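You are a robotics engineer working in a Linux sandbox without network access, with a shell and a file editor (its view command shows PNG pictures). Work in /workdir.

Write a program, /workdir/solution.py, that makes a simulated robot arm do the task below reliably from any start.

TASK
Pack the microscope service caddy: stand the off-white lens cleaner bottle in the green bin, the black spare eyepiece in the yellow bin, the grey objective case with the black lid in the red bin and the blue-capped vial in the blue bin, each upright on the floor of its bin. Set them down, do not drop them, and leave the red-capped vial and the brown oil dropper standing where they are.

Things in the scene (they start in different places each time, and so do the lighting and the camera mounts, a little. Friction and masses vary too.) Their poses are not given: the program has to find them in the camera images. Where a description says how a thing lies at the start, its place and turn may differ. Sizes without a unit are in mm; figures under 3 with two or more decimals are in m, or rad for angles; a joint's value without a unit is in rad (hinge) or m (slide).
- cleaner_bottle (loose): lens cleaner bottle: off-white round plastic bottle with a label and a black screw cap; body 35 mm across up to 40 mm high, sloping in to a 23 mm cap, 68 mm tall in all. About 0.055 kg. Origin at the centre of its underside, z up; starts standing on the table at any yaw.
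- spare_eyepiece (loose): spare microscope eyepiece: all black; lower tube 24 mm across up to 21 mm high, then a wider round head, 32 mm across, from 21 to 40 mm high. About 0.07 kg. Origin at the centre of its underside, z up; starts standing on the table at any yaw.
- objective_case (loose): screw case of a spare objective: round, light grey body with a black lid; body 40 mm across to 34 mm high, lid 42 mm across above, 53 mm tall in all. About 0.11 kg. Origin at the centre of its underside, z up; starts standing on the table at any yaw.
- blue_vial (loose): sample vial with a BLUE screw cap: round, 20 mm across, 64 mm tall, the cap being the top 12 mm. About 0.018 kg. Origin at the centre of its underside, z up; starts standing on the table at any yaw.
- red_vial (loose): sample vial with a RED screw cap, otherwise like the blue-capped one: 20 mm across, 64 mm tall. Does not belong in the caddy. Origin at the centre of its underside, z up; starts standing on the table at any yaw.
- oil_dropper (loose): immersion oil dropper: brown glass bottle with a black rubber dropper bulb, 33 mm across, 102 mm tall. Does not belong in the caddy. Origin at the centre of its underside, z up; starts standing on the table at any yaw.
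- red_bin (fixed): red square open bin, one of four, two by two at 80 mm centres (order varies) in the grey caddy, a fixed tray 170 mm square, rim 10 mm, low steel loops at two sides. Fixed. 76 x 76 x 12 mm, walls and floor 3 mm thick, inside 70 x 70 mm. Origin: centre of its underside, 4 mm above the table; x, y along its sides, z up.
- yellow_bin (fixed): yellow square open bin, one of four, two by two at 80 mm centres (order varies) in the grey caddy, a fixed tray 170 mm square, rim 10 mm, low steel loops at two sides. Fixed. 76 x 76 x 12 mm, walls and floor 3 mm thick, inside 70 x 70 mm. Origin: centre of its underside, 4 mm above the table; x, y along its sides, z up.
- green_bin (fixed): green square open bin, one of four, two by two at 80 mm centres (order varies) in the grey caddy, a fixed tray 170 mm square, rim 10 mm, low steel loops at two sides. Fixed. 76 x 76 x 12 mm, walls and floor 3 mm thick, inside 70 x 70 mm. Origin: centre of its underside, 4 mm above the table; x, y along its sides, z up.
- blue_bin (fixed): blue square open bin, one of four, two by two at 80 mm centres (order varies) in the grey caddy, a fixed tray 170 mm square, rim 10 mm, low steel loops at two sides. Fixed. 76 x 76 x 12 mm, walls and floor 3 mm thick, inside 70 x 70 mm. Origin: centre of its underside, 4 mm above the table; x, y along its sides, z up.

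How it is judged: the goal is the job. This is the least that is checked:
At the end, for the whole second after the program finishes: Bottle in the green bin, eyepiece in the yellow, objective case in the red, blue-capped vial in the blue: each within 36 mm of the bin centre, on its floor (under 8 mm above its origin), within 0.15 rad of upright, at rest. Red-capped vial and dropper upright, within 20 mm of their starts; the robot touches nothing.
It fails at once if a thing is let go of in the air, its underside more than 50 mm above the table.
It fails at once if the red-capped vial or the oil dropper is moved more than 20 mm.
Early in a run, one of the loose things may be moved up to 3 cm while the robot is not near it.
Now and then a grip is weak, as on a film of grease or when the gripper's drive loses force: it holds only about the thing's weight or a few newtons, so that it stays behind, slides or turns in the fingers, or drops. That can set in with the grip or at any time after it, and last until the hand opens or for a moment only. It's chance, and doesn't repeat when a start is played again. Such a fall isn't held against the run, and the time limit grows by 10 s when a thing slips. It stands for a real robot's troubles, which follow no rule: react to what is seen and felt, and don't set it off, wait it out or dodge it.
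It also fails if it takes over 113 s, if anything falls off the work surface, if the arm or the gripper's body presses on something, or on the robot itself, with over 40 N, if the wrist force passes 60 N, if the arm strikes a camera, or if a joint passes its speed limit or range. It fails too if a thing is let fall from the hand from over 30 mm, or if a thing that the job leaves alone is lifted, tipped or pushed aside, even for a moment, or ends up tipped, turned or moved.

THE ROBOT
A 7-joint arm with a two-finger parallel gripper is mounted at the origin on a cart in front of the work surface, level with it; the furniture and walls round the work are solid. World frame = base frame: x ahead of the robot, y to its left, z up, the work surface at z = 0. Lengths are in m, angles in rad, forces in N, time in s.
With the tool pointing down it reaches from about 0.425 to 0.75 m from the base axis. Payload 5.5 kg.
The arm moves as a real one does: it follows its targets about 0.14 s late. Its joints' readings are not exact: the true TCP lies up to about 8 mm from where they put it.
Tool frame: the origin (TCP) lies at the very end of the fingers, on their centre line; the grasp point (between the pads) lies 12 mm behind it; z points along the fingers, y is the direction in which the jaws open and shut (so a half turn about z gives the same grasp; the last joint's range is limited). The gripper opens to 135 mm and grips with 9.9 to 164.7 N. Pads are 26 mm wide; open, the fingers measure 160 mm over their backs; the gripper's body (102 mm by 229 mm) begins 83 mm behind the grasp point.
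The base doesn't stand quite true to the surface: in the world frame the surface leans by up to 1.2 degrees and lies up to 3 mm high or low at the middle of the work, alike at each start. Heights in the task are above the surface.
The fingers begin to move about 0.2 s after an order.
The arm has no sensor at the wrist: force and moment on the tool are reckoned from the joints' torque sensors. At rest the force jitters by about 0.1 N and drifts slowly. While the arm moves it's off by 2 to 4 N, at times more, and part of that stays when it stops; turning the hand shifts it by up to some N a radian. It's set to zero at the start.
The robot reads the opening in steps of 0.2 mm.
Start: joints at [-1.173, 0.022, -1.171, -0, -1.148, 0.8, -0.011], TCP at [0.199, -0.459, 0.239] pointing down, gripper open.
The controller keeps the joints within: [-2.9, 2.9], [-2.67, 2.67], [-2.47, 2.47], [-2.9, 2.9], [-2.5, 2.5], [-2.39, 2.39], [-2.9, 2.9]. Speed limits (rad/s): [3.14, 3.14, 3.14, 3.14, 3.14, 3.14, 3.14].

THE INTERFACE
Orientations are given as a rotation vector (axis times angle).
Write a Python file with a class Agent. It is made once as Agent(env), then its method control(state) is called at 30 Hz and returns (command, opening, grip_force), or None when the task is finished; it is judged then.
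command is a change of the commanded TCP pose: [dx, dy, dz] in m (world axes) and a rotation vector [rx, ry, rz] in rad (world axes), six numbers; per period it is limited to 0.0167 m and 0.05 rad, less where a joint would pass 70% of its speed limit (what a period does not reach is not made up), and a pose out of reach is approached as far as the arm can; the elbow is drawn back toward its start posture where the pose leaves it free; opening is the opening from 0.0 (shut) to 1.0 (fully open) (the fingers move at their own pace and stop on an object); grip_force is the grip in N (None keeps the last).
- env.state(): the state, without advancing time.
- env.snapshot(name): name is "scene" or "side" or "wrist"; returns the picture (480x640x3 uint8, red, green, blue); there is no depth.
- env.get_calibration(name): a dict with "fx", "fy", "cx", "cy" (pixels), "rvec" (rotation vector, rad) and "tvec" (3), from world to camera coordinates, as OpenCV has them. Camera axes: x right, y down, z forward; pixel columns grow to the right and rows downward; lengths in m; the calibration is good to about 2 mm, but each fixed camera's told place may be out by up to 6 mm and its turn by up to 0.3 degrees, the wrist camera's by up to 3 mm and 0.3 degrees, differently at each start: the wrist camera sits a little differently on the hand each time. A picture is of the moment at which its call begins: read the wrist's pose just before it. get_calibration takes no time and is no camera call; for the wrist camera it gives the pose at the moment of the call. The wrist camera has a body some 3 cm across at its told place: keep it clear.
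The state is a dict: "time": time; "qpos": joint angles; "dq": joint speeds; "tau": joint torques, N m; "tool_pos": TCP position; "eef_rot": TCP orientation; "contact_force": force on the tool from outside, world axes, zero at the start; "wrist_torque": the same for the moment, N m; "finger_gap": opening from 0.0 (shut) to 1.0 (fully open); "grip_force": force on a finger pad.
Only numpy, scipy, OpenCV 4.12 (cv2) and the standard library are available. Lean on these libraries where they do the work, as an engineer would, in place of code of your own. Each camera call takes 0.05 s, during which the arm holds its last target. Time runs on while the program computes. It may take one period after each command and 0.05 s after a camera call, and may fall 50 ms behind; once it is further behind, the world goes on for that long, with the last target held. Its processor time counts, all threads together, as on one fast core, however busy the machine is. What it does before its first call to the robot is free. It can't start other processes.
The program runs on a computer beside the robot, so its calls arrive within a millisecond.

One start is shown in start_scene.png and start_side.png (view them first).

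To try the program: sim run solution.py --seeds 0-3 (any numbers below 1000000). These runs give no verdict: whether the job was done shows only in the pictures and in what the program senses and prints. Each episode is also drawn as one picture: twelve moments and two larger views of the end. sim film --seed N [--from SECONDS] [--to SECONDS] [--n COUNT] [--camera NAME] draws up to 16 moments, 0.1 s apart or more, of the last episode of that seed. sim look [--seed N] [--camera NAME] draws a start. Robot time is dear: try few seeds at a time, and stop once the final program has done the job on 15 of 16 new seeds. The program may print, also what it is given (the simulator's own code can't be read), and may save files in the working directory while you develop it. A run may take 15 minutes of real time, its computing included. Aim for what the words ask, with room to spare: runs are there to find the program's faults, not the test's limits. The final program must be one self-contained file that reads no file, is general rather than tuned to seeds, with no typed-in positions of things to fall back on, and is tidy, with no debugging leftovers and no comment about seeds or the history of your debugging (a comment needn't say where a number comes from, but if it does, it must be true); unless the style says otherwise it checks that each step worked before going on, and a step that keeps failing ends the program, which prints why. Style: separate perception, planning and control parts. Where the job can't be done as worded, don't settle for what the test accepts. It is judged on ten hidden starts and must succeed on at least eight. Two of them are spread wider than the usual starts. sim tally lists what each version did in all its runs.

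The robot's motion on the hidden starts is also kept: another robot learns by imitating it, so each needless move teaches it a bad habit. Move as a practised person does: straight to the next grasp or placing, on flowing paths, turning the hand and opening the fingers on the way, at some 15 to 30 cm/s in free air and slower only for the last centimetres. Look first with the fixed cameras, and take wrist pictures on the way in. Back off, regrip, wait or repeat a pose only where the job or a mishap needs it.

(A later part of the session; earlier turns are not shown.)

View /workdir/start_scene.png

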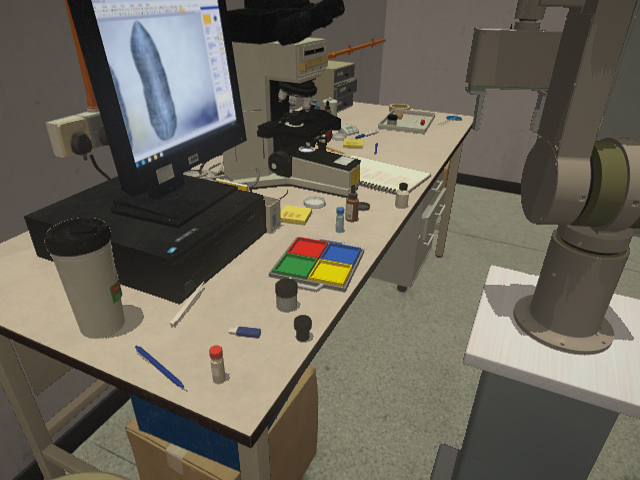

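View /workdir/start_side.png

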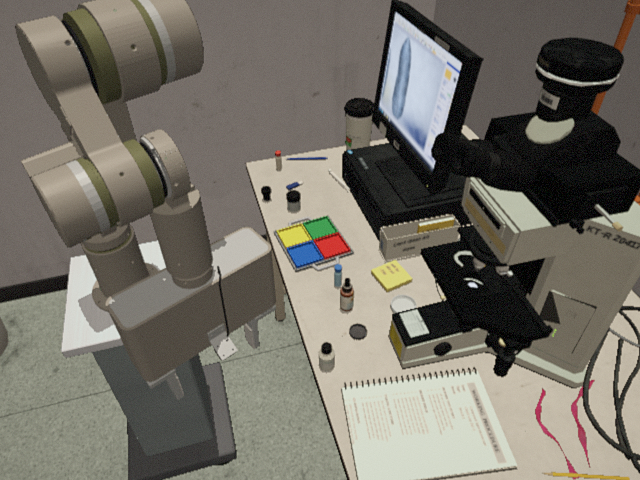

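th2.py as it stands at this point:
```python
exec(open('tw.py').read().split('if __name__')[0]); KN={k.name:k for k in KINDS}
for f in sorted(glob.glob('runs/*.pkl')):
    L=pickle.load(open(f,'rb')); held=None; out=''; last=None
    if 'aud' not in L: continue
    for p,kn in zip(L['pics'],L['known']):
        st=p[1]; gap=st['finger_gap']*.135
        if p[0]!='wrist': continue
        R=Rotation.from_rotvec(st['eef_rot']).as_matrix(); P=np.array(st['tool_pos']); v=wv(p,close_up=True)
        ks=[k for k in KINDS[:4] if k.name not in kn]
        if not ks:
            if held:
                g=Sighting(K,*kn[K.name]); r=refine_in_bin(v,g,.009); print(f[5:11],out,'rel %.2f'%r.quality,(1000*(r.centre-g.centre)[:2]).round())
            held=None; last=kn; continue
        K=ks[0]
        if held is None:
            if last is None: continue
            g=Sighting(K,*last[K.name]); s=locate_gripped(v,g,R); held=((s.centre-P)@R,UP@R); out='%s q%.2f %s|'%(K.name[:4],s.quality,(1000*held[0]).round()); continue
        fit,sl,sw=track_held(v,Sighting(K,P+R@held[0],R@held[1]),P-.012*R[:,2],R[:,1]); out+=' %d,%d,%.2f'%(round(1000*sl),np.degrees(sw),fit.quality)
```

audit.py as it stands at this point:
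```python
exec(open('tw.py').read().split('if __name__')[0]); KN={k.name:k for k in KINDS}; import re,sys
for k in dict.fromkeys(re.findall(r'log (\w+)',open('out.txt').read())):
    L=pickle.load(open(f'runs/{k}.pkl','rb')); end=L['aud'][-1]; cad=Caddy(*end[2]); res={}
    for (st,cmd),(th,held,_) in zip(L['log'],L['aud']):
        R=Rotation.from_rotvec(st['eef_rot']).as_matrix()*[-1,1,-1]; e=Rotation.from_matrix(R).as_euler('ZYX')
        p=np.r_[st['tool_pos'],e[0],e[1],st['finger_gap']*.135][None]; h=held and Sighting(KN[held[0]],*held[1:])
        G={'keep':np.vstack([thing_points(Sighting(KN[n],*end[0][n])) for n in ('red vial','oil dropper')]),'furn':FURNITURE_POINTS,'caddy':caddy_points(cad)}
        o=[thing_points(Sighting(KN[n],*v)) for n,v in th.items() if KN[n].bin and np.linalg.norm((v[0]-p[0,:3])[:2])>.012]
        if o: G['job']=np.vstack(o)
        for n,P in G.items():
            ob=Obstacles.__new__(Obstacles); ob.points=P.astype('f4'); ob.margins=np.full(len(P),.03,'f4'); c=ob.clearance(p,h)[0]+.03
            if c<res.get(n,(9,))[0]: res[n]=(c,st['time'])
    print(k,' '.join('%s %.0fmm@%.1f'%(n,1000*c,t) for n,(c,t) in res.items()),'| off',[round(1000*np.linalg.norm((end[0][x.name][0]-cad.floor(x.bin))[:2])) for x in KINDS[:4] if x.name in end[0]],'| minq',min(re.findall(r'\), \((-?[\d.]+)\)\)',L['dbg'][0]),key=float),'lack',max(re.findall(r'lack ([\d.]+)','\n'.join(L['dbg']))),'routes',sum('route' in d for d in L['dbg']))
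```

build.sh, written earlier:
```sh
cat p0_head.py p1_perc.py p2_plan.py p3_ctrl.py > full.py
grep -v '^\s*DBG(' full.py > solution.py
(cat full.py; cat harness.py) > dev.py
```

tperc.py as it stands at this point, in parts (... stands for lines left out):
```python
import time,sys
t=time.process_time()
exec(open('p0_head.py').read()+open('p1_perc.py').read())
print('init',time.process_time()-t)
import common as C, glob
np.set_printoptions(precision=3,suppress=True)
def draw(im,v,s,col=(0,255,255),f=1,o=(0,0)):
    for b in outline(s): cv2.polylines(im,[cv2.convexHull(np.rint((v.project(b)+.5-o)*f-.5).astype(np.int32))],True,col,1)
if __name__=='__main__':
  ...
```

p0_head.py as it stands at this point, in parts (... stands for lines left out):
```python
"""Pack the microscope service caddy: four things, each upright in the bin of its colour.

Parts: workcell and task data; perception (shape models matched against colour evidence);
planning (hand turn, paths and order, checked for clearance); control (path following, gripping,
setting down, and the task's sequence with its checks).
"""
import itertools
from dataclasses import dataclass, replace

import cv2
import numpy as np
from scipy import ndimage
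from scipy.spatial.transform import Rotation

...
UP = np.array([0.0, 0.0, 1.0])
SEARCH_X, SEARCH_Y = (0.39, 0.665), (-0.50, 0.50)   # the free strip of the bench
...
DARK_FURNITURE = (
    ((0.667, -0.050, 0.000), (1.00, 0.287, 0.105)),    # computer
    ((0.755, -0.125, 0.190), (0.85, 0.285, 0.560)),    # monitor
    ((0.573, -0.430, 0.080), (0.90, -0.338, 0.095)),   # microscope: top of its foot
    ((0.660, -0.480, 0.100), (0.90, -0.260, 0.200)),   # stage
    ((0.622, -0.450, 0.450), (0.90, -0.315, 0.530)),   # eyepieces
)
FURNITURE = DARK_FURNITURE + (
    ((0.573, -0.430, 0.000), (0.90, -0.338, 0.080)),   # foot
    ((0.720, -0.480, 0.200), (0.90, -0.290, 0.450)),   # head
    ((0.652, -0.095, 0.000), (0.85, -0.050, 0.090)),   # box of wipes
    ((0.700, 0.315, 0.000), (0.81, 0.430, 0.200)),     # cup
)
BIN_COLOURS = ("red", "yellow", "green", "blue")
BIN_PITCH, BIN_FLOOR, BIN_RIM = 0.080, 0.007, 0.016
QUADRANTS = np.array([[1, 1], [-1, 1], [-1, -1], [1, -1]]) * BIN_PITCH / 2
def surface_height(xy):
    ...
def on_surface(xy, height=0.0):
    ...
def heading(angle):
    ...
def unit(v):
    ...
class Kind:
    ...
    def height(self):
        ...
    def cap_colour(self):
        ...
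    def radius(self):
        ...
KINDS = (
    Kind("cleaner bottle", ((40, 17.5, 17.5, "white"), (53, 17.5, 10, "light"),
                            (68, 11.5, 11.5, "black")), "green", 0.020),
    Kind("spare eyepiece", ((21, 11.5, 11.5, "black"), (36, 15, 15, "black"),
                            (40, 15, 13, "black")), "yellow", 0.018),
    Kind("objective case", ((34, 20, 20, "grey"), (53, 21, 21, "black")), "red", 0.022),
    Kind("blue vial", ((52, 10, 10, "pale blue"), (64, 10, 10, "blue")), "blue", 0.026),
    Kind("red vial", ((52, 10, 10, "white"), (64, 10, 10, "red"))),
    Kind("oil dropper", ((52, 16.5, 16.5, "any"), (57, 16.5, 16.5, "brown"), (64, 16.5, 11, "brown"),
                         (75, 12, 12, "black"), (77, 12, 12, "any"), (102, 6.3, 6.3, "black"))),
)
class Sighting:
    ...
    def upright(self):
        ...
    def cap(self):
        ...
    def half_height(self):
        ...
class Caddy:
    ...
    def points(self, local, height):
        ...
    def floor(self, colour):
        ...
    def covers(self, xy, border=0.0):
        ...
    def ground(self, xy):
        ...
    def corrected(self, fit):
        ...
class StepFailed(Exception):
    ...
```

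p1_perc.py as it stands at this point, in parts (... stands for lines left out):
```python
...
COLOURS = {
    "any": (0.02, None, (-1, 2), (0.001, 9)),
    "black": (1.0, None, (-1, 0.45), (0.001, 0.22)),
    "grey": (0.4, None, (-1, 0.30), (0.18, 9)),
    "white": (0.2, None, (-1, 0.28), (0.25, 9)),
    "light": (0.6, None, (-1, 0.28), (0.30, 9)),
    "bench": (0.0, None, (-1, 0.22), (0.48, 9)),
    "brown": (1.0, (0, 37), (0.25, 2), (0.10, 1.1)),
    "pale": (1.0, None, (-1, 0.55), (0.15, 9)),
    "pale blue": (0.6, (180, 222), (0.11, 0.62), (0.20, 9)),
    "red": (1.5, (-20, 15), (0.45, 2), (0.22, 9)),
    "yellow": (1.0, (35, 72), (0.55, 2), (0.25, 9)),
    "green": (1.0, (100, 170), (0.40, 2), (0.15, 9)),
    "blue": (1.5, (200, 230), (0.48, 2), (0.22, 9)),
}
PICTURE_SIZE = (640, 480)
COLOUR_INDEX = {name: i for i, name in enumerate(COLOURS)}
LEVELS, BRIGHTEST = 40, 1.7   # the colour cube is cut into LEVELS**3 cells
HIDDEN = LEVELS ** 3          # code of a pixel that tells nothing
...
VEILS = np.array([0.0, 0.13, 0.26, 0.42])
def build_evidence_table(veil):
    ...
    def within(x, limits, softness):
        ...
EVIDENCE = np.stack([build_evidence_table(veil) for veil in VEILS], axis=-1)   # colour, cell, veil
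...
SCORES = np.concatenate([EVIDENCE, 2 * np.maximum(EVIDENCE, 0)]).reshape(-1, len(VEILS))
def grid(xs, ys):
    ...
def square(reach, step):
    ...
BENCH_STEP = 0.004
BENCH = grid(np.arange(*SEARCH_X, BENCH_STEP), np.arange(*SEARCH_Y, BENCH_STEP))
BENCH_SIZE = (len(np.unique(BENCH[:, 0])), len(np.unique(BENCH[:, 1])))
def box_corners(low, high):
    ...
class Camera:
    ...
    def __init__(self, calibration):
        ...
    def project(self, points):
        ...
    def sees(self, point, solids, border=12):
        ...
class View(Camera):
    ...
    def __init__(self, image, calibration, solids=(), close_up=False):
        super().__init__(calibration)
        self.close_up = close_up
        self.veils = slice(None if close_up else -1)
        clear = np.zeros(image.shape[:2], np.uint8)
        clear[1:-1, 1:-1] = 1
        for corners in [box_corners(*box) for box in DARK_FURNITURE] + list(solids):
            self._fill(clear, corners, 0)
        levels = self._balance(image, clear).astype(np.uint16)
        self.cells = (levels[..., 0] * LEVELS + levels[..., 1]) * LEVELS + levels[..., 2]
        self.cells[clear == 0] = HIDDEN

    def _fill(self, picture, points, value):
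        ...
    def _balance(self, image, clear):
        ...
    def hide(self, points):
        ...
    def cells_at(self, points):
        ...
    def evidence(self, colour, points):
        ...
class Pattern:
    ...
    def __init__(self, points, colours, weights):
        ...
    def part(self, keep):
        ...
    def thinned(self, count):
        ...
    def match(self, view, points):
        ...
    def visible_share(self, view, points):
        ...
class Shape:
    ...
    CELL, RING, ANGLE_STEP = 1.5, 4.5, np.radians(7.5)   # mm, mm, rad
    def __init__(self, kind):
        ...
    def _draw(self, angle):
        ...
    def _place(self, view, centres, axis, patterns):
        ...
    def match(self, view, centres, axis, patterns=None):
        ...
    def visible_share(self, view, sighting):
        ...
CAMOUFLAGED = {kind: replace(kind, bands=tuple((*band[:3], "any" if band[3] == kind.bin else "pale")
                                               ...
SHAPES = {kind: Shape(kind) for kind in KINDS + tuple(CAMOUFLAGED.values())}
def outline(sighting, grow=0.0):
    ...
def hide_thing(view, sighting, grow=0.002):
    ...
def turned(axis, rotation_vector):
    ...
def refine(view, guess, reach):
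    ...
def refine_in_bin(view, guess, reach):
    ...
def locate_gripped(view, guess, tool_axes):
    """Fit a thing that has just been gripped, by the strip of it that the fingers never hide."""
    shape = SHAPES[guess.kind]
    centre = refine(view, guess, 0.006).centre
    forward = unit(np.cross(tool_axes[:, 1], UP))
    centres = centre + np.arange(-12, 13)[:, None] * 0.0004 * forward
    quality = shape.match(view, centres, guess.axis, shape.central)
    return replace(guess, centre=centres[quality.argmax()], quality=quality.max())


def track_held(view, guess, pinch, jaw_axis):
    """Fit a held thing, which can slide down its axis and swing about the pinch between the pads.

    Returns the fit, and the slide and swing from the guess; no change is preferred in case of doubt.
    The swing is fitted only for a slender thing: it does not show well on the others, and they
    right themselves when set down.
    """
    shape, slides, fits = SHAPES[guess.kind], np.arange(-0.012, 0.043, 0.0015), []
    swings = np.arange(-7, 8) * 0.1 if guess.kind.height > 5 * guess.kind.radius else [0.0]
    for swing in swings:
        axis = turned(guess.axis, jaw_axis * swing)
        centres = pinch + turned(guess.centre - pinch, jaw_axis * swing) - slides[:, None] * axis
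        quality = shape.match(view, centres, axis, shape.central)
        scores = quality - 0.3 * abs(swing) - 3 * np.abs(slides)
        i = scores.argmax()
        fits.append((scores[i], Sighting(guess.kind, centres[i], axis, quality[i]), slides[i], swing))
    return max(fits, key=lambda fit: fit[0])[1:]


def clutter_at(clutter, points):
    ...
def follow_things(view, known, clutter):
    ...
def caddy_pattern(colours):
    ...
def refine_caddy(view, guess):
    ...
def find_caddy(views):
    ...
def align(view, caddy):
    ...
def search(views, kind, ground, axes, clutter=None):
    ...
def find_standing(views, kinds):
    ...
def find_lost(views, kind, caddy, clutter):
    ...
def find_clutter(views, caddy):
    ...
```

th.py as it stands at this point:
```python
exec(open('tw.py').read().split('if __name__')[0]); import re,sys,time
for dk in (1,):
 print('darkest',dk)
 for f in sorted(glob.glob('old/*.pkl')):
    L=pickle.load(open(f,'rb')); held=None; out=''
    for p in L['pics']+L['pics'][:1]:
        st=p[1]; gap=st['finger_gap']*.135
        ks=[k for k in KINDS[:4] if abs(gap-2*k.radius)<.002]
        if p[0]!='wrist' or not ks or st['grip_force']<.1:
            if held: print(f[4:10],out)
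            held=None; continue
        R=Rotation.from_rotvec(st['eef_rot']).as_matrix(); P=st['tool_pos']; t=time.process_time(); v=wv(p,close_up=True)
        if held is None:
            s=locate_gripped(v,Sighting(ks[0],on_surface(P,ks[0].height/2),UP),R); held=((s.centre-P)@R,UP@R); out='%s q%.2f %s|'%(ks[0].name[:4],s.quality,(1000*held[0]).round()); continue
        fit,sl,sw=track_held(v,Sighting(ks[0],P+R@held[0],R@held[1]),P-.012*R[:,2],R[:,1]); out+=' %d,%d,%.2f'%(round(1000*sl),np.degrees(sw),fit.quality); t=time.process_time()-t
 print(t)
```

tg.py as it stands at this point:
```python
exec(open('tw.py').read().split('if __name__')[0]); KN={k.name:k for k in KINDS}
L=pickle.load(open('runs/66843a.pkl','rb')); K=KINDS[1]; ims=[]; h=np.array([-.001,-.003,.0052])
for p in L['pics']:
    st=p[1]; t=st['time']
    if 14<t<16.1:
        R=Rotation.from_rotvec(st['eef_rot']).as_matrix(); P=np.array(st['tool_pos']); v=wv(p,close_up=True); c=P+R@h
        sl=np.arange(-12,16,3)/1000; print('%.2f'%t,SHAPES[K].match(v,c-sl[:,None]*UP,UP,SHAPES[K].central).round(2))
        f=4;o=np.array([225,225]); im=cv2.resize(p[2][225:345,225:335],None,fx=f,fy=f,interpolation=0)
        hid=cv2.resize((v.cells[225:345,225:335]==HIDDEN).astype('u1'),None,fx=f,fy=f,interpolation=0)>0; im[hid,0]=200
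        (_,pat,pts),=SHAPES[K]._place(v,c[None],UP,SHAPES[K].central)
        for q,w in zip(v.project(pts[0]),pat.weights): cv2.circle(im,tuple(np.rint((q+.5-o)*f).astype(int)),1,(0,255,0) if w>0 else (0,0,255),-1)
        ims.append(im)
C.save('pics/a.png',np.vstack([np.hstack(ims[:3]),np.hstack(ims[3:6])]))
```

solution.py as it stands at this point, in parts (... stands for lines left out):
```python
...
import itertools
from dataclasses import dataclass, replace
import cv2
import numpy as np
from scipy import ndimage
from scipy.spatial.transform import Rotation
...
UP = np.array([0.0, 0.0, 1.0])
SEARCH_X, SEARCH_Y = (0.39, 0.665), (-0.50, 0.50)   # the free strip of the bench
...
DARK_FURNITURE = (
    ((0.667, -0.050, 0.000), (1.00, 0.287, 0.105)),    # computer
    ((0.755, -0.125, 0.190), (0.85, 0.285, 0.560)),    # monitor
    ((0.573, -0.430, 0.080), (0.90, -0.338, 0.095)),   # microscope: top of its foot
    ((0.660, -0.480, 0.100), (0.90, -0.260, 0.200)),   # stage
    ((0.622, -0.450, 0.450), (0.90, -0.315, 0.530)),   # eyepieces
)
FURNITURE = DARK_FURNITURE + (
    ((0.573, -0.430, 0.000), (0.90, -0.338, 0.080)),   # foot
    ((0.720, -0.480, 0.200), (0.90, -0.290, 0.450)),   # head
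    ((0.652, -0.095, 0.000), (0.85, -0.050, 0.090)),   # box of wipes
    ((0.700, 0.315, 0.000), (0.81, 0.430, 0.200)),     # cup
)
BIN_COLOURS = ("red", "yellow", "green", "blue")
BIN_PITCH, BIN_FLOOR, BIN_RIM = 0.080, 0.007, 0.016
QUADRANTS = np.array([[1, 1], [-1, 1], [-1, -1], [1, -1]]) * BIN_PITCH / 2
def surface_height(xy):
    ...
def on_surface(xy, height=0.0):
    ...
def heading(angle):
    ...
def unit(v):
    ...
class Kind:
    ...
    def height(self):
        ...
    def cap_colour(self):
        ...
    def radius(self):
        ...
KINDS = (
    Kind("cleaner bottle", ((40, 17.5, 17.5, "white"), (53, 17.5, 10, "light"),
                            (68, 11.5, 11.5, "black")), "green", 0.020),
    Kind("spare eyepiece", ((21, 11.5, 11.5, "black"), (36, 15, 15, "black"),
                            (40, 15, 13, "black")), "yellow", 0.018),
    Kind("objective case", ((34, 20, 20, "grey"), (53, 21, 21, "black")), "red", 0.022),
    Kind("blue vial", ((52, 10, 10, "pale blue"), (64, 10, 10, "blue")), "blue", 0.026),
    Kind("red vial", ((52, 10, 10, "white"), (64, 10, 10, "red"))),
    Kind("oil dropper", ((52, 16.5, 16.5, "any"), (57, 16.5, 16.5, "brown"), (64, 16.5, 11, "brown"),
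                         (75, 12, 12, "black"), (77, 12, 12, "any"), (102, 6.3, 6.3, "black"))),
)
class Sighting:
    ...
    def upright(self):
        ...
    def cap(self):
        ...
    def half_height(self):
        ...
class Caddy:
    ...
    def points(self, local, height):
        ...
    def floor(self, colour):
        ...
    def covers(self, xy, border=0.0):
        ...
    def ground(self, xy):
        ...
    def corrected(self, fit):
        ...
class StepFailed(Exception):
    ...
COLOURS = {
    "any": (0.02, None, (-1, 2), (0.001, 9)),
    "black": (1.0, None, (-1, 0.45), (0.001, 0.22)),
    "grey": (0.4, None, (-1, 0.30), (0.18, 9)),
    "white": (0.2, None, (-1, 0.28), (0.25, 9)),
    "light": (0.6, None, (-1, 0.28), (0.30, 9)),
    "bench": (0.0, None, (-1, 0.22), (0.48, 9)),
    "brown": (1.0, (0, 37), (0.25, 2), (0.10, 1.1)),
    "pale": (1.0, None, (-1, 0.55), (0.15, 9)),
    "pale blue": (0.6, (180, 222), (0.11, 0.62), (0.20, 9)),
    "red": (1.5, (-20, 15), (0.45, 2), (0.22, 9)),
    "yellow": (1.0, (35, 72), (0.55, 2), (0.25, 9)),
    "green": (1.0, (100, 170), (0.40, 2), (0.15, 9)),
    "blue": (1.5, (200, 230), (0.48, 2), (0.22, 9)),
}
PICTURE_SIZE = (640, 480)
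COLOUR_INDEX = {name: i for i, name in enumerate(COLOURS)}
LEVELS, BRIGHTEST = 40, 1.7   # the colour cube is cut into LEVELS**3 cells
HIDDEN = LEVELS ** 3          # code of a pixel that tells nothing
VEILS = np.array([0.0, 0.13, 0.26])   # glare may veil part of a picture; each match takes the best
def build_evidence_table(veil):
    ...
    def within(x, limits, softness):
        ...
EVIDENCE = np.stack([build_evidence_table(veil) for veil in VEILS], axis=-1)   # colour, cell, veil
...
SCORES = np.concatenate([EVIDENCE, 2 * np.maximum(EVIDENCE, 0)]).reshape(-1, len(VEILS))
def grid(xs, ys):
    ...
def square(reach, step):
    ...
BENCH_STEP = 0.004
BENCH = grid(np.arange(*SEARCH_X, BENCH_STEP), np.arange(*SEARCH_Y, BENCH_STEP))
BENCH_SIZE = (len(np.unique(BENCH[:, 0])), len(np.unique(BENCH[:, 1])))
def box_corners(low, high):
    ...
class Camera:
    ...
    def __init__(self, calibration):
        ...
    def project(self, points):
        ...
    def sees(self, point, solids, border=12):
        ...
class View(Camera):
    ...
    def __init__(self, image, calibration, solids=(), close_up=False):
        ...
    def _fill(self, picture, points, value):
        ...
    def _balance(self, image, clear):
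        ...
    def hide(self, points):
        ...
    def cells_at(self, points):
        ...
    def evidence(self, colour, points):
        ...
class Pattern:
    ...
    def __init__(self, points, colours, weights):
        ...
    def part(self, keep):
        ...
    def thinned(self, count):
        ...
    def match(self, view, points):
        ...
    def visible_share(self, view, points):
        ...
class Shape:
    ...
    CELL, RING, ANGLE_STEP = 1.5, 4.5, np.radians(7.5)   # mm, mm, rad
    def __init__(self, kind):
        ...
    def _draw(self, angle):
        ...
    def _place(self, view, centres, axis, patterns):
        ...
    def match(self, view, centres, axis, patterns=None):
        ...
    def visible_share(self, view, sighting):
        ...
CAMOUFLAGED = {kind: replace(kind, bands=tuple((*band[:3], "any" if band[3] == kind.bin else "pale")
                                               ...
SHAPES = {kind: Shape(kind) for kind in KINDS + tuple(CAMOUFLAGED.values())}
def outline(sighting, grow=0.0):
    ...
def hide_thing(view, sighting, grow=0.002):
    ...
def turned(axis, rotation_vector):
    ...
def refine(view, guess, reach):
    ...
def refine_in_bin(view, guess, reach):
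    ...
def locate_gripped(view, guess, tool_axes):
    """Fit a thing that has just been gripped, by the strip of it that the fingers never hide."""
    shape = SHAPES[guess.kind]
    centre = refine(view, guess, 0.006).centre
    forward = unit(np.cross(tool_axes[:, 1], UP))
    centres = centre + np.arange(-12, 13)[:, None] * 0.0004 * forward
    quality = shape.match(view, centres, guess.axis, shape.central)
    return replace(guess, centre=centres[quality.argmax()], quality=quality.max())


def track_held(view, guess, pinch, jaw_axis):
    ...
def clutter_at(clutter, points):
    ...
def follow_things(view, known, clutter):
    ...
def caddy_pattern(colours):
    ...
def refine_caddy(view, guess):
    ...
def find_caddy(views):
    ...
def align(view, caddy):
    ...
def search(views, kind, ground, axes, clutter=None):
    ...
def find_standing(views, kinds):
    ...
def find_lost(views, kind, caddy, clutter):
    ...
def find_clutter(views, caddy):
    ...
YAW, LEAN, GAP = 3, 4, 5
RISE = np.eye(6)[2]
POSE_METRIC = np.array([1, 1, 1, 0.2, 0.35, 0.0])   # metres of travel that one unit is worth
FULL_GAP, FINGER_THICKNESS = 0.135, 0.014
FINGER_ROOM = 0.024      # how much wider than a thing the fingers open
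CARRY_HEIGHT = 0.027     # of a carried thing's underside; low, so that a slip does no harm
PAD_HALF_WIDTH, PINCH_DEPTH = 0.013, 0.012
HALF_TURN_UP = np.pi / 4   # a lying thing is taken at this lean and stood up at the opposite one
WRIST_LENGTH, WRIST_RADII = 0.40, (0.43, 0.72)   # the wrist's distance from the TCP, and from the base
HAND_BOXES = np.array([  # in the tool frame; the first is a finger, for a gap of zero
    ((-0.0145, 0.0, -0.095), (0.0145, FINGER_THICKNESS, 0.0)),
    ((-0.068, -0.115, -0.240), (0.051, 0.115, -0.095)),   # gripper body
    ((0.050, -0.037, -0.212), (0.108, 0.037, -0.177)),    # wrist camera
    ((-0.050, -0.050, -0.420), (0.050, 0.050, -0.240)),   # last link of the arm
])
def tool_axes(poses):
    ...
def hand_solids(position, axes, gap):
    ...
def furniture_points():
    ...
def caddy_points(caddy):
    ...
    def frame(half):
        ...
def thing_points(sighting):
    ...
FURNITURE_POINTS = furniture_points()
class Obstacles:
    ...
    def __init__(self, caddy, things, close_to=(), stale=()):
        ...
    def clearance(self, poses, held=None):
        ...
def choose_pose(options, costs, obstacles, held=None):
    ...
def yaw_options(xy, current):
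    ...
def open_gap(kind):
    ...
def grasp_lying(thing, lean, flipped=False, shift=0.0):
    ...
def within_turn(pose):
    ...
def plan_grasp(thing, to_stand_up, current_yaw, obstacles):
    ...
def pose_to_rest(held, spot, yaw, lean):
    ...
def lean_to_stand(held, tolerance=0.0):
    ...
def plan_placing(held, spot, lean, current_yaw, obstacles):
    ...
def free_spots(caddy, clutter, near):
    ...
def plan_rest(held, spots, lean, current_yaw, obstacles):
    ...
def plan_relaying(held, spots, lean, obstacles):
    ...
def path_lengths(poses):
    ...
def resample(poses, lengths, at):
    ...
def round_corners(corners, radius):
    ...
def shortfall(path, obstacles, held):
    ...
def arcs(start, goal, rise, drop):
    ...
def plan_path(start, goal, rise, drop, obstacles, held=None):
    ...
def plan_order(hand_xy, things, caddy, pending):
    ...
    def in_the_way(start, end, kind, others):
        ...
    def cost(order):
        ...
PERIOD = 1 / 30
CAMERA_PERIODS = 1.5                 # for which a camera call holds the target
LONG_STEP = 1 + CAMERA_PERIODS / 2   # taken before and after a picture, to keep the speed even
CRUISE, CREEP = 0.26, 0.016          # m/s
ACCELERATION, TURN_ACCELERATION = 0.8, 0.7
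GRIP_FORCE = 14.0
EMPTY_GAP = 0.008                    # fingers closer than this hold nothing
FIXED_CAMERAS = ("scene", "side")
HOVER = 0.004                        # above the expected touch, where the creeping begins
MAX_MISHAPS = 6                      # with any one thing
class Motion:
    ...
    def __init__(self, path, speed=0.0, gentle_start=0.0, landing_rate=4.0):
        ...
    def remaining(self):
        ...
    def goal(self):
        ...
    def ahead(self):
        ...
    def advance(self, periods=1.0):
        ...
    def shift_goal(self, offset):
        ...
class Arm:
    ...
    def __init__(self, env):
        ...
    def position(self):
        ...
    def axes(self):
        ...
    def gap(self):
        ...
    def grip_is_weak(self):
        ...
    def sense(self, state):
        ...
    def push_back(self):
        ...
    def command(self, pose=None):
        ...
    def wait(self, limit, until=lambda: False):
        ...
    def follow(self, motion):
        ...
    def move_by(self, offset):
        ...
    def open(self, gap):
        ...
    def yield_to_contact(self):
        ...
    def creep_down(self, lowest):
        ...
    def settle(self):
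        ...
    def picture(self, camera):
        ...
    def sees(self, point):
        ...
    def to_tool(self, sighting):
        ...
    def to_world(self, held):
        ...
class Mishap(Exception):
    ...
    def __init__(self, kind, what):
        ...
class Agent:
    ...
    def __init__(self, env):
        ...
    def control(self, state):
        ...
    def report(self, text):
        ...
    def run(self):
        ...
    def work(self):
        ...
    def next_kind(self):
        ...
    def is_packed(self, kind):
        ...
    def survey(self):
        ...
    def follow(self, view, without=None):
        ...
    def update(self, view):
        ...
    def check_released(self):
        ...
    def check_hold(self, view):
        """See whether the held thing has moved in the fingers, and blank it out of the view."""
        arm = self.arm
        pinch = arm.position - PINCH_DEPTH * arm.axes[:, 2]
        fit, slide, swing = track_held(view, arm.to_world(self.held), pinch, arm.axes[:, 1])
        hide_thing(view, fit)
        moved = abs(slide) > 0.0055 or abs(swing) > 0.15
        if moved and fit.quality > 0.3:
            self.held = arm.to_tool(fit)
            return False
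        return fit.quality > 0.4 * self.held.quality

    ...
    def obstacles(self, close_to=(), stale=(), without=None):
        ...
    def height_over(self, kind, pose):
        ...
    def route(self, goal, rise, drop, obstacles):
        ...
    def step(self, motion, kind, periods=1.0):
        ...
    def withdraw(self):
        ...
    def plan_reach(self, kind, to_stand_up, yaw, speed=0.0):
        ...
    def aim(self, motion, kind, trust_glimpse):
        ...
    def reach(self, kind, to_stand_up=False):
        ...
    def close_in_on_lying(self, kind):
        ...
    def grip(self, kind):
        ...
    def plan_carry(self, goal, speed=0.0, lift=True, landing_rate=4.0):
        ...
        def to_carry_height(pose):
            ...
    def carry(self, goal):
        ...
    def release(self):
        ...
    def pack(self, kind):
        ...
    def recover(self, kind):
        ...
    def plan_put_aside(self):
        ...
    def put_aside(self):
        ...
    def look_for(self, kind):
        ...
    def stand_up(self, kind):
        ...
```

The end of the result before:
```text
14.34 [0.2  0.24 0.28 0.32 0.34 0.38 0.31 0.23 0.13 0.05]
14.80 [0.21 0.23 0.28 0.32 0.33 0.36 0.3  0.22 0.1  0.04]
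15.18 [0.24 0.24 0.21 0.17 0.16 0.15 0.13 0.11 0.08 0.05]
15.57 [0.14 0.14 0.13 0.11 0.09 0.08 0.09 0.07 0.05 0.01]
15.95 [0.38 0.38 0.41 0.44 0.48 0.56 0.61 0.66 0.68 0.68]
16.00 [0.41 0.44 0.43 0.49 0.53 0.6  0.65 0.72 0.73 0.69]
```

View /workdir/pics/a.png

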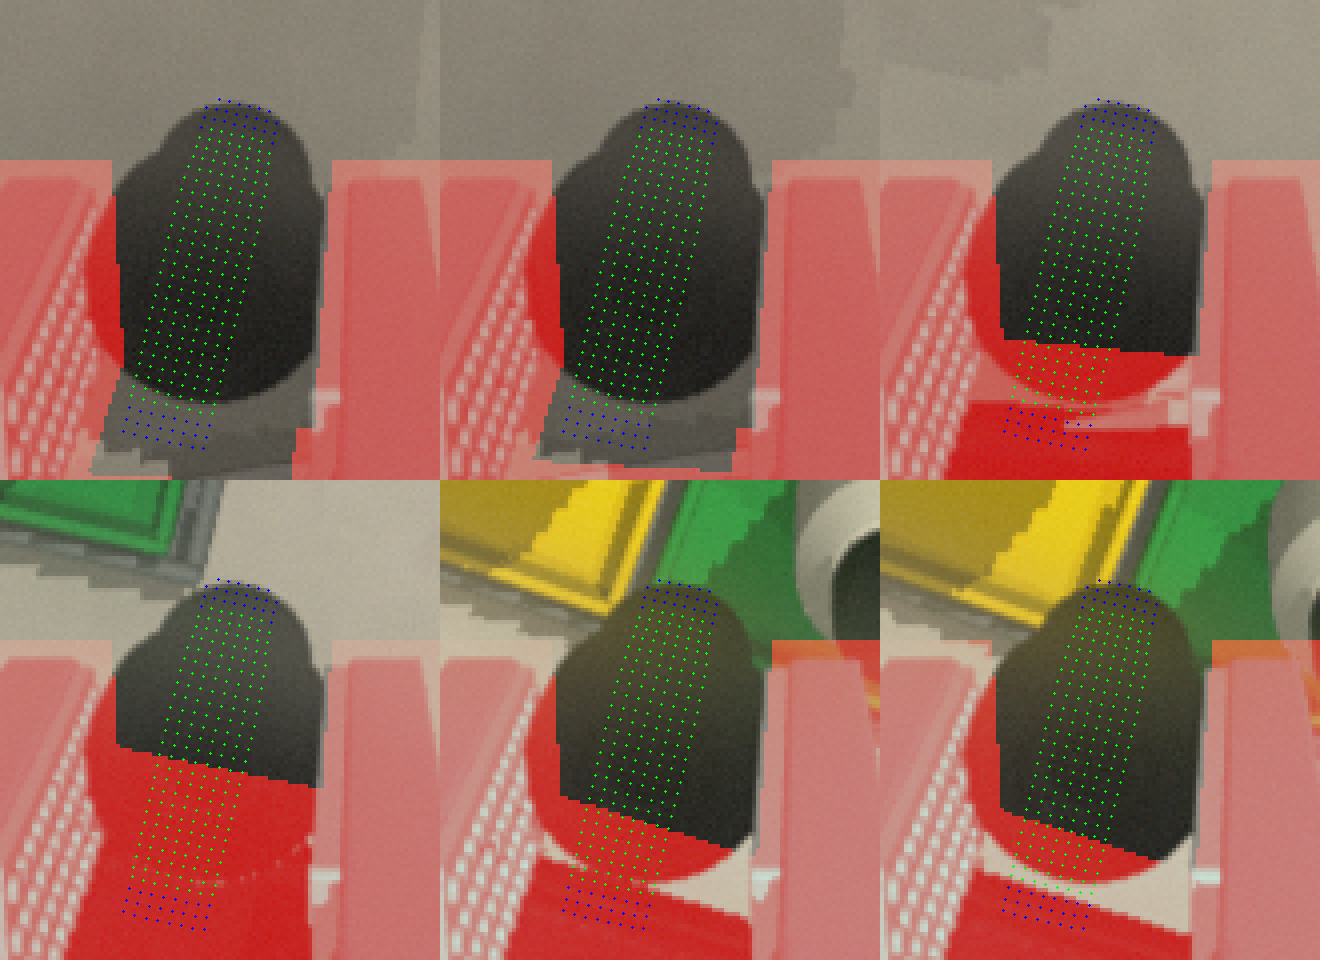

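```bash
cd /workdir && export OMP_NUM_THREADS=1 && sed -i 's/held=((s.centre-P)@R,UP@R)/held=((s.centre-P)@R,UP@R,s.quality)/; s/R@held\[1\])/R@held[1],held[2])/' th.py th2.py && python3 th.py > a0.txt; python3 - <<'E'
def sub(f,a,b):
    s=open(f).read(); assert s.count(a)==1,(f,a,s.count(a)); open(f,'w').write(s.replace(a,b))
sub('p0_head.py',"import itertools\n","import copy\nimport itertools\n")
sub('p1_perc.py','''        for corners in [box_corners(*box) for box in DARK_FURNITURE] + list(solids):
            self._fill(clear, corners, 0)
        levels = self._balance(image, clear).astype(np.uint16)
        self.cells = (levels[..., 0] * LEVELS + levels[..., 1]) * LEVELS + levels[..., 2]
        self.cells[clear == 0] = HIDDEN
''','''        for corners in solids:
            self._fill(clear, corners, 0)
        blocked = clear == 0
        for box in DARK_FURNITURE:
            self._fill(clear, box_corners(*box), 0)
        levels = self._balance(image, clear).astype(np.uint16)
        self._all_cells = (levels[..., 0] * LEVELS + levels[..., 1]) * LEVELS + levels[..., 2]
        self._all_cells[blocked] = HIDDEN
        self.cells = self._all_cells.copy()
        self.cells[clear == 0] = HIDDEN

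    def with_furniture(self):
        """The same view with the furniture left in, for a thing that is known to be in front of it."""
        view = copy.copy(self)
        view.cells = self._all_cells
        return view
''')
sub('p1_perc.py','''    shape = SHAPES[guess.kind]
    centre = refine(view, guess, 0.006).centre
''','''    shape, view = SHAPES[guess.kind], view.with_furniture()
    centre = refine(view, guess, 0.006).centre
''')
sub('p1_perc.py','''    shape, slides, fits = SHAPES[guess.kind], np.arange(-0.012, 0.043, 0.0015), []
''','''    shape, view = SHAPES[guess.kind], view.with_furniture()
    if shape.match(view, guess.centre[None], guess.axis, shape.central)[0] >= guess.quality:
        return guess, 0.0, 0.0
    slides, fits = np.arange(-0.012, 0.043, 0.0015), []
''')
E
python3 th2.py | cut -c1-200; python3 th.py > b0.txt; diff a0.txt b0.txt | cut -c1-200 | head -70
```

```text
61526c blue q0.93 [ 0. -1. -5.]| 0,0,0.93 0,0,0.93 0,0,0.93 0,0,0.93 rel 0.84 [0. 0.]
61526c spar q0.99 [-0. -1. -1.]| 0,0,0.98 0,0,0.99 0,0,0.99 rel 0.95 [ 1. -1.]
61526c clea q0.92 [ -1.  -1. -13.]| 0,0,0.92 0,0,0.92 0,0,0.92 0,0,0.92 rel 0.86 [-1.  0.]
61526c obje q0.92 [ 0. -1. -4.]| -2,0,0.89 -2,0,0.78 0,0,0.92 0,0,0.92 rel 0.87 [-1.  1.]
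66843a clea q0.87 [  1.  -1. -13.]| 0,0,0.87 0,0,0.87 0,0,0.87 1,0,0.92 0,0,0.87 0,0,0.87 1,0,0.90 rel 0.73 [-0.  1.]
66843a blue q0.89 [ 1. -2. -5.]| 0,0,0.88 0,0,0.87 0,0,0.88 0,0,0.87 rel 0.58 [ 0. -1.]
66843a spar q0.36 [-1. -3.  5.]| 3,0,0.38 -10,0,0.41 0,0,0.36 0,0,0.36 0,0,0.36 rel 0.60 [-13.  -2.]
66843a obje q0.83 [ 0. -1. -4.]| 0,0,0.82 3,0,0.83 0,0,0.83 rel 0.67 [-2.  0.]
749de3 spar q0.96 [-1. -4. -1.]| 0,0,0.96 0,0,0.95 0,0,0.96 rel 0.94 [0. 0.]
749de3 blue q0.69 [-0. -5. -5.]| 0,0,0.69 0,0,0.69 0,0,0.69 0,0,0.69 rel 0.80 [-0. -2.]
749de3 clea q0.86 [ -2.  -4. -13.]| 1,0,0.87 0,0,0.86 0,0,0.86 rel 0.85 [-1.  0.]
749de3 obje q0.91 [-0. -4. -3.]| 0,0,0.91 1,0,0.91 1,0,0.91 1,0,0.91 1,0,0.90 rel 0.81 [-1.  1.]
8f7fae spar q0.97 [ 0. -2. -1.]| 0,0,0.97 0,0,0.97 0,0,0.97 0,0,0.97 rel 0.90 [ 1. -1.]
8f7fae obje q0.88 [-1. -2. -3.]| 1,0,0.91 0,0,0.88 1,0,0.88 0,0,0.88 rel 0.77 [ 0. -1.]
8f7fae clea q0.92 [ -0.  -1. -13.]| 0,0,0.92 1,0,0.93 1,0,0.93 0,0,0.92 1,0,0.92 rel 0.83 [ 0. -1.]
8f7fae blue q0.97 [-0. -1. -5.]| 0,0,0.97 0,0,0.94 0,0,0.94 rel 0.76 [ 0. -2.]
9ff9ef blue q0.84 [ 0. -0. -5.]| 0,0,0.84 -2,0,0.79 rel 0.86 [-2.  1.]
9ff9ef clea q0.83 [ -5.  -2. -13.]| 0,0,0.83 0,0,0.83 0,0,0.83 rel 0.85 [-2.  1.]
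9ff9ef obje q0.96 [-0. -2. -4.]| 0,0,0.95 0,0,0.95 rel 0.87 [1. 1.]
9ff9ef spar q0.99 [ 1. -3. -1.]| 0,0,0.99 0,0,0.99 0,0,0.98 0,0,0.99 rel 0.97 [1. 0.]
ca2e6c blue q0.95 [ 1.  0. -5.]| 0,0,0.94 0,0,0.95 0,0,0.94 0,0,0.94 rel 0.79 [-0.  0.]
ca2e6c spar q0.99 [-0.  1. -1.]| 0,0,0.99 0,0,0.99 0,0,0.99 rel 0.95 [-0.  1.]
ca2e6c clea q0.92 [  0.   1. -13.]| 1,0,0.92 0,0,0.93 0,0,0.92 0,0,0.92 0,0,0.92 rel 0.87 [0. 0.]
ca2e6c obje q0.93 [ 0.  1. -4.]| 0,0,0.93 0,0,0.93 0,0,0.92 rel 0.82 [-0.  1.]
d8737f spar q1.00 [ 0. -5. -1.]| 0,0,0.99 0,0,0.99 0,0,0.95 0,0,0.98 0,0,0.99 0,0,0.98 0,0,0.99 0,0,0.99 rel 0.95 [0. 1.]
d8737f blue q0.53 [ 1. -7. -5.]| 1,0,0.51 1,0,0.50 1,0,0.51 rel 0.80 [2. 2.]
d8737f clea q0.81 [  1.  -4. -13.]| 0,0,0.81 0,0,0.81 0,0,0.81 0,0,0.81 0,0,0.81 0,0,0.81 0,0,0.81 rel 0.85 [-2.  1.]
d8737f obje q0.89 [ 0. -4. -4.]| 3,0,0.90 0,0,0.89 0,0,0.89 rel 0.81 [ 0. -1.]
f02081 spar q1.00 [ 1. -3. -1.]| 0,0,1.00 0,0,1.00 0,0,0.99 0,0,1.00 rel 0.95 [0. 1.]
f02081 clea q0.88 [ -1.  -3. -13.]| 0,0,0.89 0,0,0.89 0,0,0.89 0,0,0.88 rel 0.83 [-1.  2.]
f02081 blue q0.74 [-0. -5. -5.]| 0,0,0.71 0,0,0.74 0,0,0.70 0,0,0.71 rel 0.80 [-1.  2.]
f02081 obje q0.93 [-0. -3. -4.]| 0,0,0.93 0,0,0.93 0,0,0.93 0,0,0.93 rel 0.81 [-1.  0.]
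f3a0bd spar q0.99 [-0. -2. -1.]| 0,0,0.99 0,0,0.99 0,0,0.99 rel 0.97 [0. 0.]
f3a0bd obje q0.94 [-2. -2. -4.]| 0,0,0.94 0,0,0.94 0,0,0.94 0,0,0.94 0,0,0.92 rel 0.87 [1. 0.]
f3a0bd blue q0.75 [ 2. -4. -5.]| 0,0,0.75 1,0,0.77 0,0,0.75 0,0,0.75 0,0,0.75 rel 0.82 [0. 2.]
f3a0bd clea q0.88 [ -1.  -2. -13.]| 0,0,0.90 0,0,0.88 0,0,0.89 0,0,0.90 rel 0.86 [-1. -1.]
4c4
< 0297c9 clea q0.85 [  1.  -2. -16.]| 0,0,0.85 0,0,0.88 0,0,0.89 0,0,0.88 0,0,0.87 0,0,0.87
---
> 0297c9 clea q0.85 [  1.  -2. -16.]| 0,0,0.85 0,0,0.85 0,0,0.85 0,0,0.85 0,0,0.85 0,0,0.85
9,14c9,14
< 272533 blue q0.69 [ 1. -5. -8.]| 3,5,0.71 0,0,0.66 0,0,0.66 0,0,0.66 0,0,0.66 0,0,0.67 0,0,0.67
< 7248bd obje q0.96 [ 2. -1. -7.]| 0,0,0.95 0,0,0.96 0,0,0.97 0,0,0.95 0,0,0.95 0,0,0.94 0,0,0.93 0,0,0.94
< 7248bd spar q1.00 [ 1. -1.  2.]| 1,0,0.99 1,0,0.92 0,0,1.00 0,0,1.00 0,0,0.97 0,0,0.95
< 7248bd blue q0.91 [ 1. -1. -8.]| 0,0,0.91 0,0,0.89 0,0,0.91 0,0,0.90 0,0,0.92
< 7248bd clea q0.84 [  1.  -1. -16.]| 0,0,0.88 0,0,0.92 0,0,0.91 0,0,0.91 0,0,0.92 0,0,0.92 0,0,0.90
< 85a556 spar q0.97 [ 2. -1. -4.]| 0,0,0.96 0,0,0.97 0,0,0.96 0,0,0.97 -2,0,0.96 0,0,0.98 0,0,0.90 0,0,0.97 0,0,0.96
---
> 272533 blue q0.69 [ 1. -5. -8.]| 3,5,0.71 0,0,0.66 0,0,0.69 0,0,0.69 0,0,0.66 0,0,0.69 0,0,0.69
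> 7248bd obje q0.96 [ 2. -1. -7.]| 0,0,0.95 0,0,0.96 0,0,0.96 0,0,0.95 0,0,0.95 0,0,0.94 0,0,0.93 0,0,0.94
> 7248bd spar q0.99 [ 1. -1.  2.]| 0,0,0.99 0,0,0.99 0,0,0.99 0,0,0.99 0,0,0.97 0,0,0.95
> 7248bd blue q0.91 [ 1. -1. -8.]| 0,0,0.91 0,0,0.91 0,0,0.91 0,0,0.91 0,0,0.91
> 7248bd clea q0.84 [  1.  -1. -16.]| 0,0,0.84 0,0,0.84 0,0,0.84 0,0,0.84 0,0,0.84 0,0,0.84 0,0,0.84
> 85a556 spar q0.97 [ 2. -1. -4.]| 0,0,0.96 0,0,0.97 0,0,0.96 0,0,0.97 -2,0,0.96 0,0,0.97 0,0,0.90 0,0,0.97 0,0,0.96
16,17c16,17
< 85a556 clea q0.89 [  1.  -1. -16.]| 0,0,0.90 0,0,0.89 0,0,0.89 0,0,0.90 0,0,0.91
< 85a556 obje q0.91 [ 1. -1. -6.]| -2,0,0.90 -2,0,0.90 -2,0,0.89
---
> 85a556 clea q0.89 [  1.  -1. -16.]| 0,0,0.90 0,0,0.89 0,0,0.89 0,0,0.89 0,0,0.89
> 85a556 obje q0.91 [ 1. -1. -6.]| 0,0,0.91 0,0,0.91 -2,0,0.89
19,21c19,21
< a7e921 spar q0.97 [ 1. -1. -4.]| 0,0,0.98 0,0,0.98 0,0,0.99 0,0,1.00
< a7e921 blue q0.93 [ 0. -2. -8.]| 0,0,0.90 0,0,0.88 0,0,0.89 -3,5,0.92 0,0,0.94
< a7e921 clea q0.91 [  1.  -1. -16.]| 0,0,0.92 0,0,0.92 0,0,0.91 0,0,0.92
---
> a7e921 spar q0.97 [ 1. -1. -4.]| 0,0,0.97 0,0,0.97 0,0,0.97 0,0,0.97
> a7e921 blue q0.93 [ 0. -2. -8.]| 0,0,0.93 0,0,0.88 0,0,0.93 -3,5,0.92 0,0,0.93
> a7e921 clea q0.91 [  1.  -1. -16.]| 0,0,0.92 0,0,0.92 0,0,0.91 0,0,0.91
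26,28c26,28
< f17719 obje q0.89 [ 1. -1. -7.]| 1,0,0.90 1,0,0.89 1,0,0.90 0,0,0.85 1,0,0.90 0,0,0.85
< f17719 blue q0.87 [ 1. -1. -8.]| 0,0,0.84 0,0,0.89 0,0,0.87
< f17719 spar q0.96 [ 1. -1. -4.]| 0,0,0.96 0,0,0.99 0,0,0.99 0,0,0.98 0,0,0.99
---
> f17719 obje q0.89 [ 1. -1. -7.]| 1,0,0.90 1,0,0.89 1,0,0.90 0,0,0.85 0,0,0.89 0,0,0.85
> f17719 blue q0.87 [ 1. -1. -8.]| 0,0,0.84 0,0,0.87 0,0,0.87
> f17719 spar q0.96 [ 1. -1. -4.]| 0,0,0.96 0,0,0.96 0,0,0.96 0,0,0.96 0,0,0.96
30c30
< 0.005312914000000113
---
> 0.006000695
```

```bash
cd /workdir && export OMP_NUM_THREADS=1 && python3 - <<'E'
def sub(f,a,b):
    s=open(f).read(); assert s.count(a)==1,(f,a,s.count(a)); open(f,'w').write(s.replace(a,b))
sub('p1_perc.py',"np.arange(-0.012, 0.043, 0.0015)","np.arange(-0.0045, 0.043, 0.0015)")
sub('p1_perc.py','''    return replace(guess, centre=centres[quality.argmax()], quality=quality.max())
''','''    return replace(guess, centre=centres[quality.argmax()] if quality.max() > 0.3 else guess.centre,
                   quality=quality.max())
''')
sub('p1_perc.py','''by the strip of it that the fingers never hide."""''','''by the strip of it that the fingers never hide.

    A poor match leaves the thing where it was guessed to be.
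    """''')
sub('p3_ctrl.py',"moved = abs(slide) > 0.0055","moved = slide > 0.0055")
sub('p3_ctrl.py',"fit.quality > 0.4 * self.held.quality","fit.quality > 0.6 * self.held.quality - 0.18")
E
python3 th2.py | grep 66843a; python3 th.py > c0.txt; grep -E " [0-9]{2},|,-?[0-9]{2},| [6-9]," a0.txt; echo; grep -E " [0-9]{2},|,-?[0-9]{2},| [6-9]," c0.txt; python3 tperc.py | awk '{print $(NF-2)}' | xargs; sh build.sh;  awk 'length>120{print FILENAME": "FNR": "length}' solution.py; sim run dev.py --seeds 106 | tee out.txt; grep -E "held|released|MISS" runs/66843a.txt | cut -c1-150; python3 audit.py
```

```text
66843a clea q0.87 [  1.  -1. -13.]| 0,0,0.87 0,0,0.87 0,0,0.87 2,0,0.92 0,0,0.87 0,0,0.87 2,0,0.90 rel 0.73 [-0.  1.]
66843a blue q0.89 [ 1. -2. -5.]| 0,0,0.88 0,0,0.87 0,0,0.88 0,0,0.87 rel 0.58 [ 0. -1.]
66843a spar q0.36 [-1. -3.  5.]| 3,0,0.38 -4,0,0.26 0,0,0.36 0,0,0.36 0,0,0.36 rel 0.60 [-13.  -2.]
66843a obje q0.83 [ 0. -1. -4.]| 0,0,0.82 3,0,0.83 0,0,0.83 rel 0.67 [-2.  0.]
0297c9 blue q0.84 [ 1. -1. -8.]| 9,0,0.77 13,0,0.72 12,0,0.71 16,-17,0.69
272533 obje q0.94 [ 1. -4. -7.]| 12,0,0.90 12,0,0.90 12,0,0.91 12,0,0.86 10,0,0.86 7,0,0.86
85a556 blue q0.99 [ 0. -1. -8.]| 13,0,0.94 13,0,0.94 7,0,0.90 13,0,0.97

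0297c9 blue q0.84 [ 1. -1. -8.]| 9,0,0.77 14,0,0.72 12,0,0.71 16,-17,0.69
272533 obje q0.94 [ 1. -4. -7.]| 12,0,0.90 12,0,0.90 12,0,0.91 12,0,0.86 10,0,0.86 8,0,0.86
85a556 blue q0.99 [ 0. -1. -8.]| 14,0,0.94 14,0,0.94 8,0,0.90 14,0,0.97
init 1.7611423439999998 0.005 0.004 0.003 0.004 0.003 0.005 0.006 0.008 0.003 0.003 0.005 0.005 0.004 0.003 0.005 0.004
seed 106: ran (30.14 s, 0.84 s of it while the program computed)
  peaks (forces smoothed over 0.04 s; joint_speed as a share of its limit): {'wrist_N': 22.09, 'joint_speed': 0.19}
  printed:
      3.17 s  cleaner bottle: the grip is failing: 34 mm, 4.7 N
     17.48 s  spare eyepiece: it has slipped in the fingers
     28.79 s  all four things stand in their bins
    log 66843a
seed 106 drawn, picture: /workdir/pics/film_80_106.png
1 run
  2.59 held [ 0.0007 -0.0013 -0.0132] [-0.  0. -1.] 0.86
  4.42 released cleaner bottle 0.84 [0.0015 0.     0.    ]
  5.01 held [-0.0002 -0.001  -0.0133] [-0. -0. -1.] 0.86
  9.62 released cleaner bottle 0.74 [-0.0005  0.      0.    ]
 11.82 held [-0.0002 -0.0012 -0.0051] [-0.  0. -1.] 0.98
 15.20 released blue vial 0.59 [-0.0005 -0.0005  0.    ]
 16.25 seen {} MISSING ['spare eyepiece']
 17.00 held [-0.0028 -0.0025  0.0052] [-0.  0. -1.] 0.39
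 19.52 released spare eyepiece 0.42 [-0.0035  0.001   0.    ]
 20.03 held [ 0.0005 -0.0025  0.0041] [-0. -0. -1.] 0.37
 23.19 released spare eyepiece 0.49 [-0.0015  0.001   0.    ]
 25.18 held [ 0.0011 -0.0015 -0.0036] [-0.  0. -1.] 0.82
 28.54 released objective case 0.66 [-0.001  0.     0.   ]
66843a keep 16mm@6.5 furn 17mm@20.0 caddy 9mm@9.2 job 10mm@9.7 | off [1, 2, 1, 2] | minq 0.66 lack 0.0039 routes 14
```

```bash
cd /workdir && export OMP_NUM_THREADS=1; awk '$1>16 && $1<23.3' runs/66843a.txt | cut -c1-130; sed -i 's/14<t<16.1/16.9<t<21.3/; s/h=np.array(.*$/h=np.array([-.0028,-.0025,.0052])/; s/v=wv(p,close_up=True)/v=wv(p,close_up=True).with_furniture()/' tg.py; python3 tg.py
```

View /workdir/pics/a.png

```text
 16.25 seen {} MISSING ['spare eyepiece']
 17.00 grip gap 0.0294 f 14.0 [ 0.0003 -0.0001  0.0012]
 17.00 held [-0.0028 -0.0025  0.0052] [-0.  0. -1.] 0.39
 17.00 route [ 0.573 -0.007  0.04   0.06   0.     0.029] top 0.056 len 0.302 lack 0.0024
 17.48 hold 0.0060 0.00 q0.42/0.39
 17.48 REPORT spare eyepiece: it has slipped in the fingers
 17.53 hold -0.0015 0.00 q0.41/0.42
 17.53 route [0.595 0.222 0.038 0.06  0.    0.029] top 0.054 len 0.027 lack 0.0000
 19.02 touch 0.0020 cmd -0.0029 [-0.9 -0.4  8.8]
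 19.52 released spare eyepiece 0.42 [-0.0035  0.001   0.    ]
 19.52 grasp room 0.0017
 19.52 route [0.595 0.221 0.027 0.06  0.    0.054] top 0.028 len 0.002 lack 0.0000
 20.03 grip gap 0.0294 f 14.0 [0.0003 0.0009 0.0001]
 20.03 held [ 0.0005 -0.0025  0.0041] [-0. -0. -1.] 0.37
 20.03 route [ 0.576 -0.007  0.039  0.06   0.     0.029] top 0.055 len 0.280 lack 0.0039
 20.49 hold 0.0000 0.00 q0.35/0.37
 20.49 seen {} 
 20.88 hold 0.0000 0.00 q0.31/0.37
 20.88 seen {'cleane': (([0.5771, 0.0694]), (0.72))} 
 20.88 caddy [0.001 0.003] 0.32 0.68
 21.26 hold 0.0000 0.00 q0.37/0.37
 21.26 seen {'cleane': (([0.5771, 0.0694]), (0.76))} 
 21.26 caddy [0.0005 0.    ] 0.71 0.64
 21.64 hold 0.0000 0.00 q0.37/0.37
 21.64 seen {'cleane': (([0.5776, 0.0699]), (0.78))} 
 21.64 caddy [ 0.001 -0.001] 0.82 0.68
 22.59 touch 0.0055 cmd 0.0004 [-1.5  0.5 11.1]
 22.89 grasp room 0.0071
 22.89 route [ 0.556 -0.262  0.027 -0.114  0.     0.066] top 0.078 len 0.319 lack 0.0000
 23.19 released spare eyepiece 0.49 [-0.0015  0.001   0.    ]
17.00 [0.25 0.27 0.3  0.33 0.39 0.4  0.39 0.31 0.22 0.13]
17.48 [0.2  0.28 0.31 0.31 0.34 0.37 0.42 0.3  0.19 0.09]
17.53 [0.24 0.28 0.3  0.33 0.35 0.37 0.37 0.3  0.18 0.1 ]
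19.52 [0.2  0.24 0.24 0.3  0.32 0.33 0.36 0.29 0.18 0.08]
20.03 [0.22 0.25 0.3  0.33 0.33 0.36 0.37 0.29 0.19 0.07]
20.49 [0.21 0.28 0.29 0.29 0.31 0.37 0.37 0.25 0.15 0.06]
20.88 [0.17 0.22 0.25 0.26 0.28 0.33 0.33 0.22 0.1  0.01]
21.26 [0.59 0.59 0.59 0.61 0.6  0.65 0.73 0.76 0.77 0.71]
```

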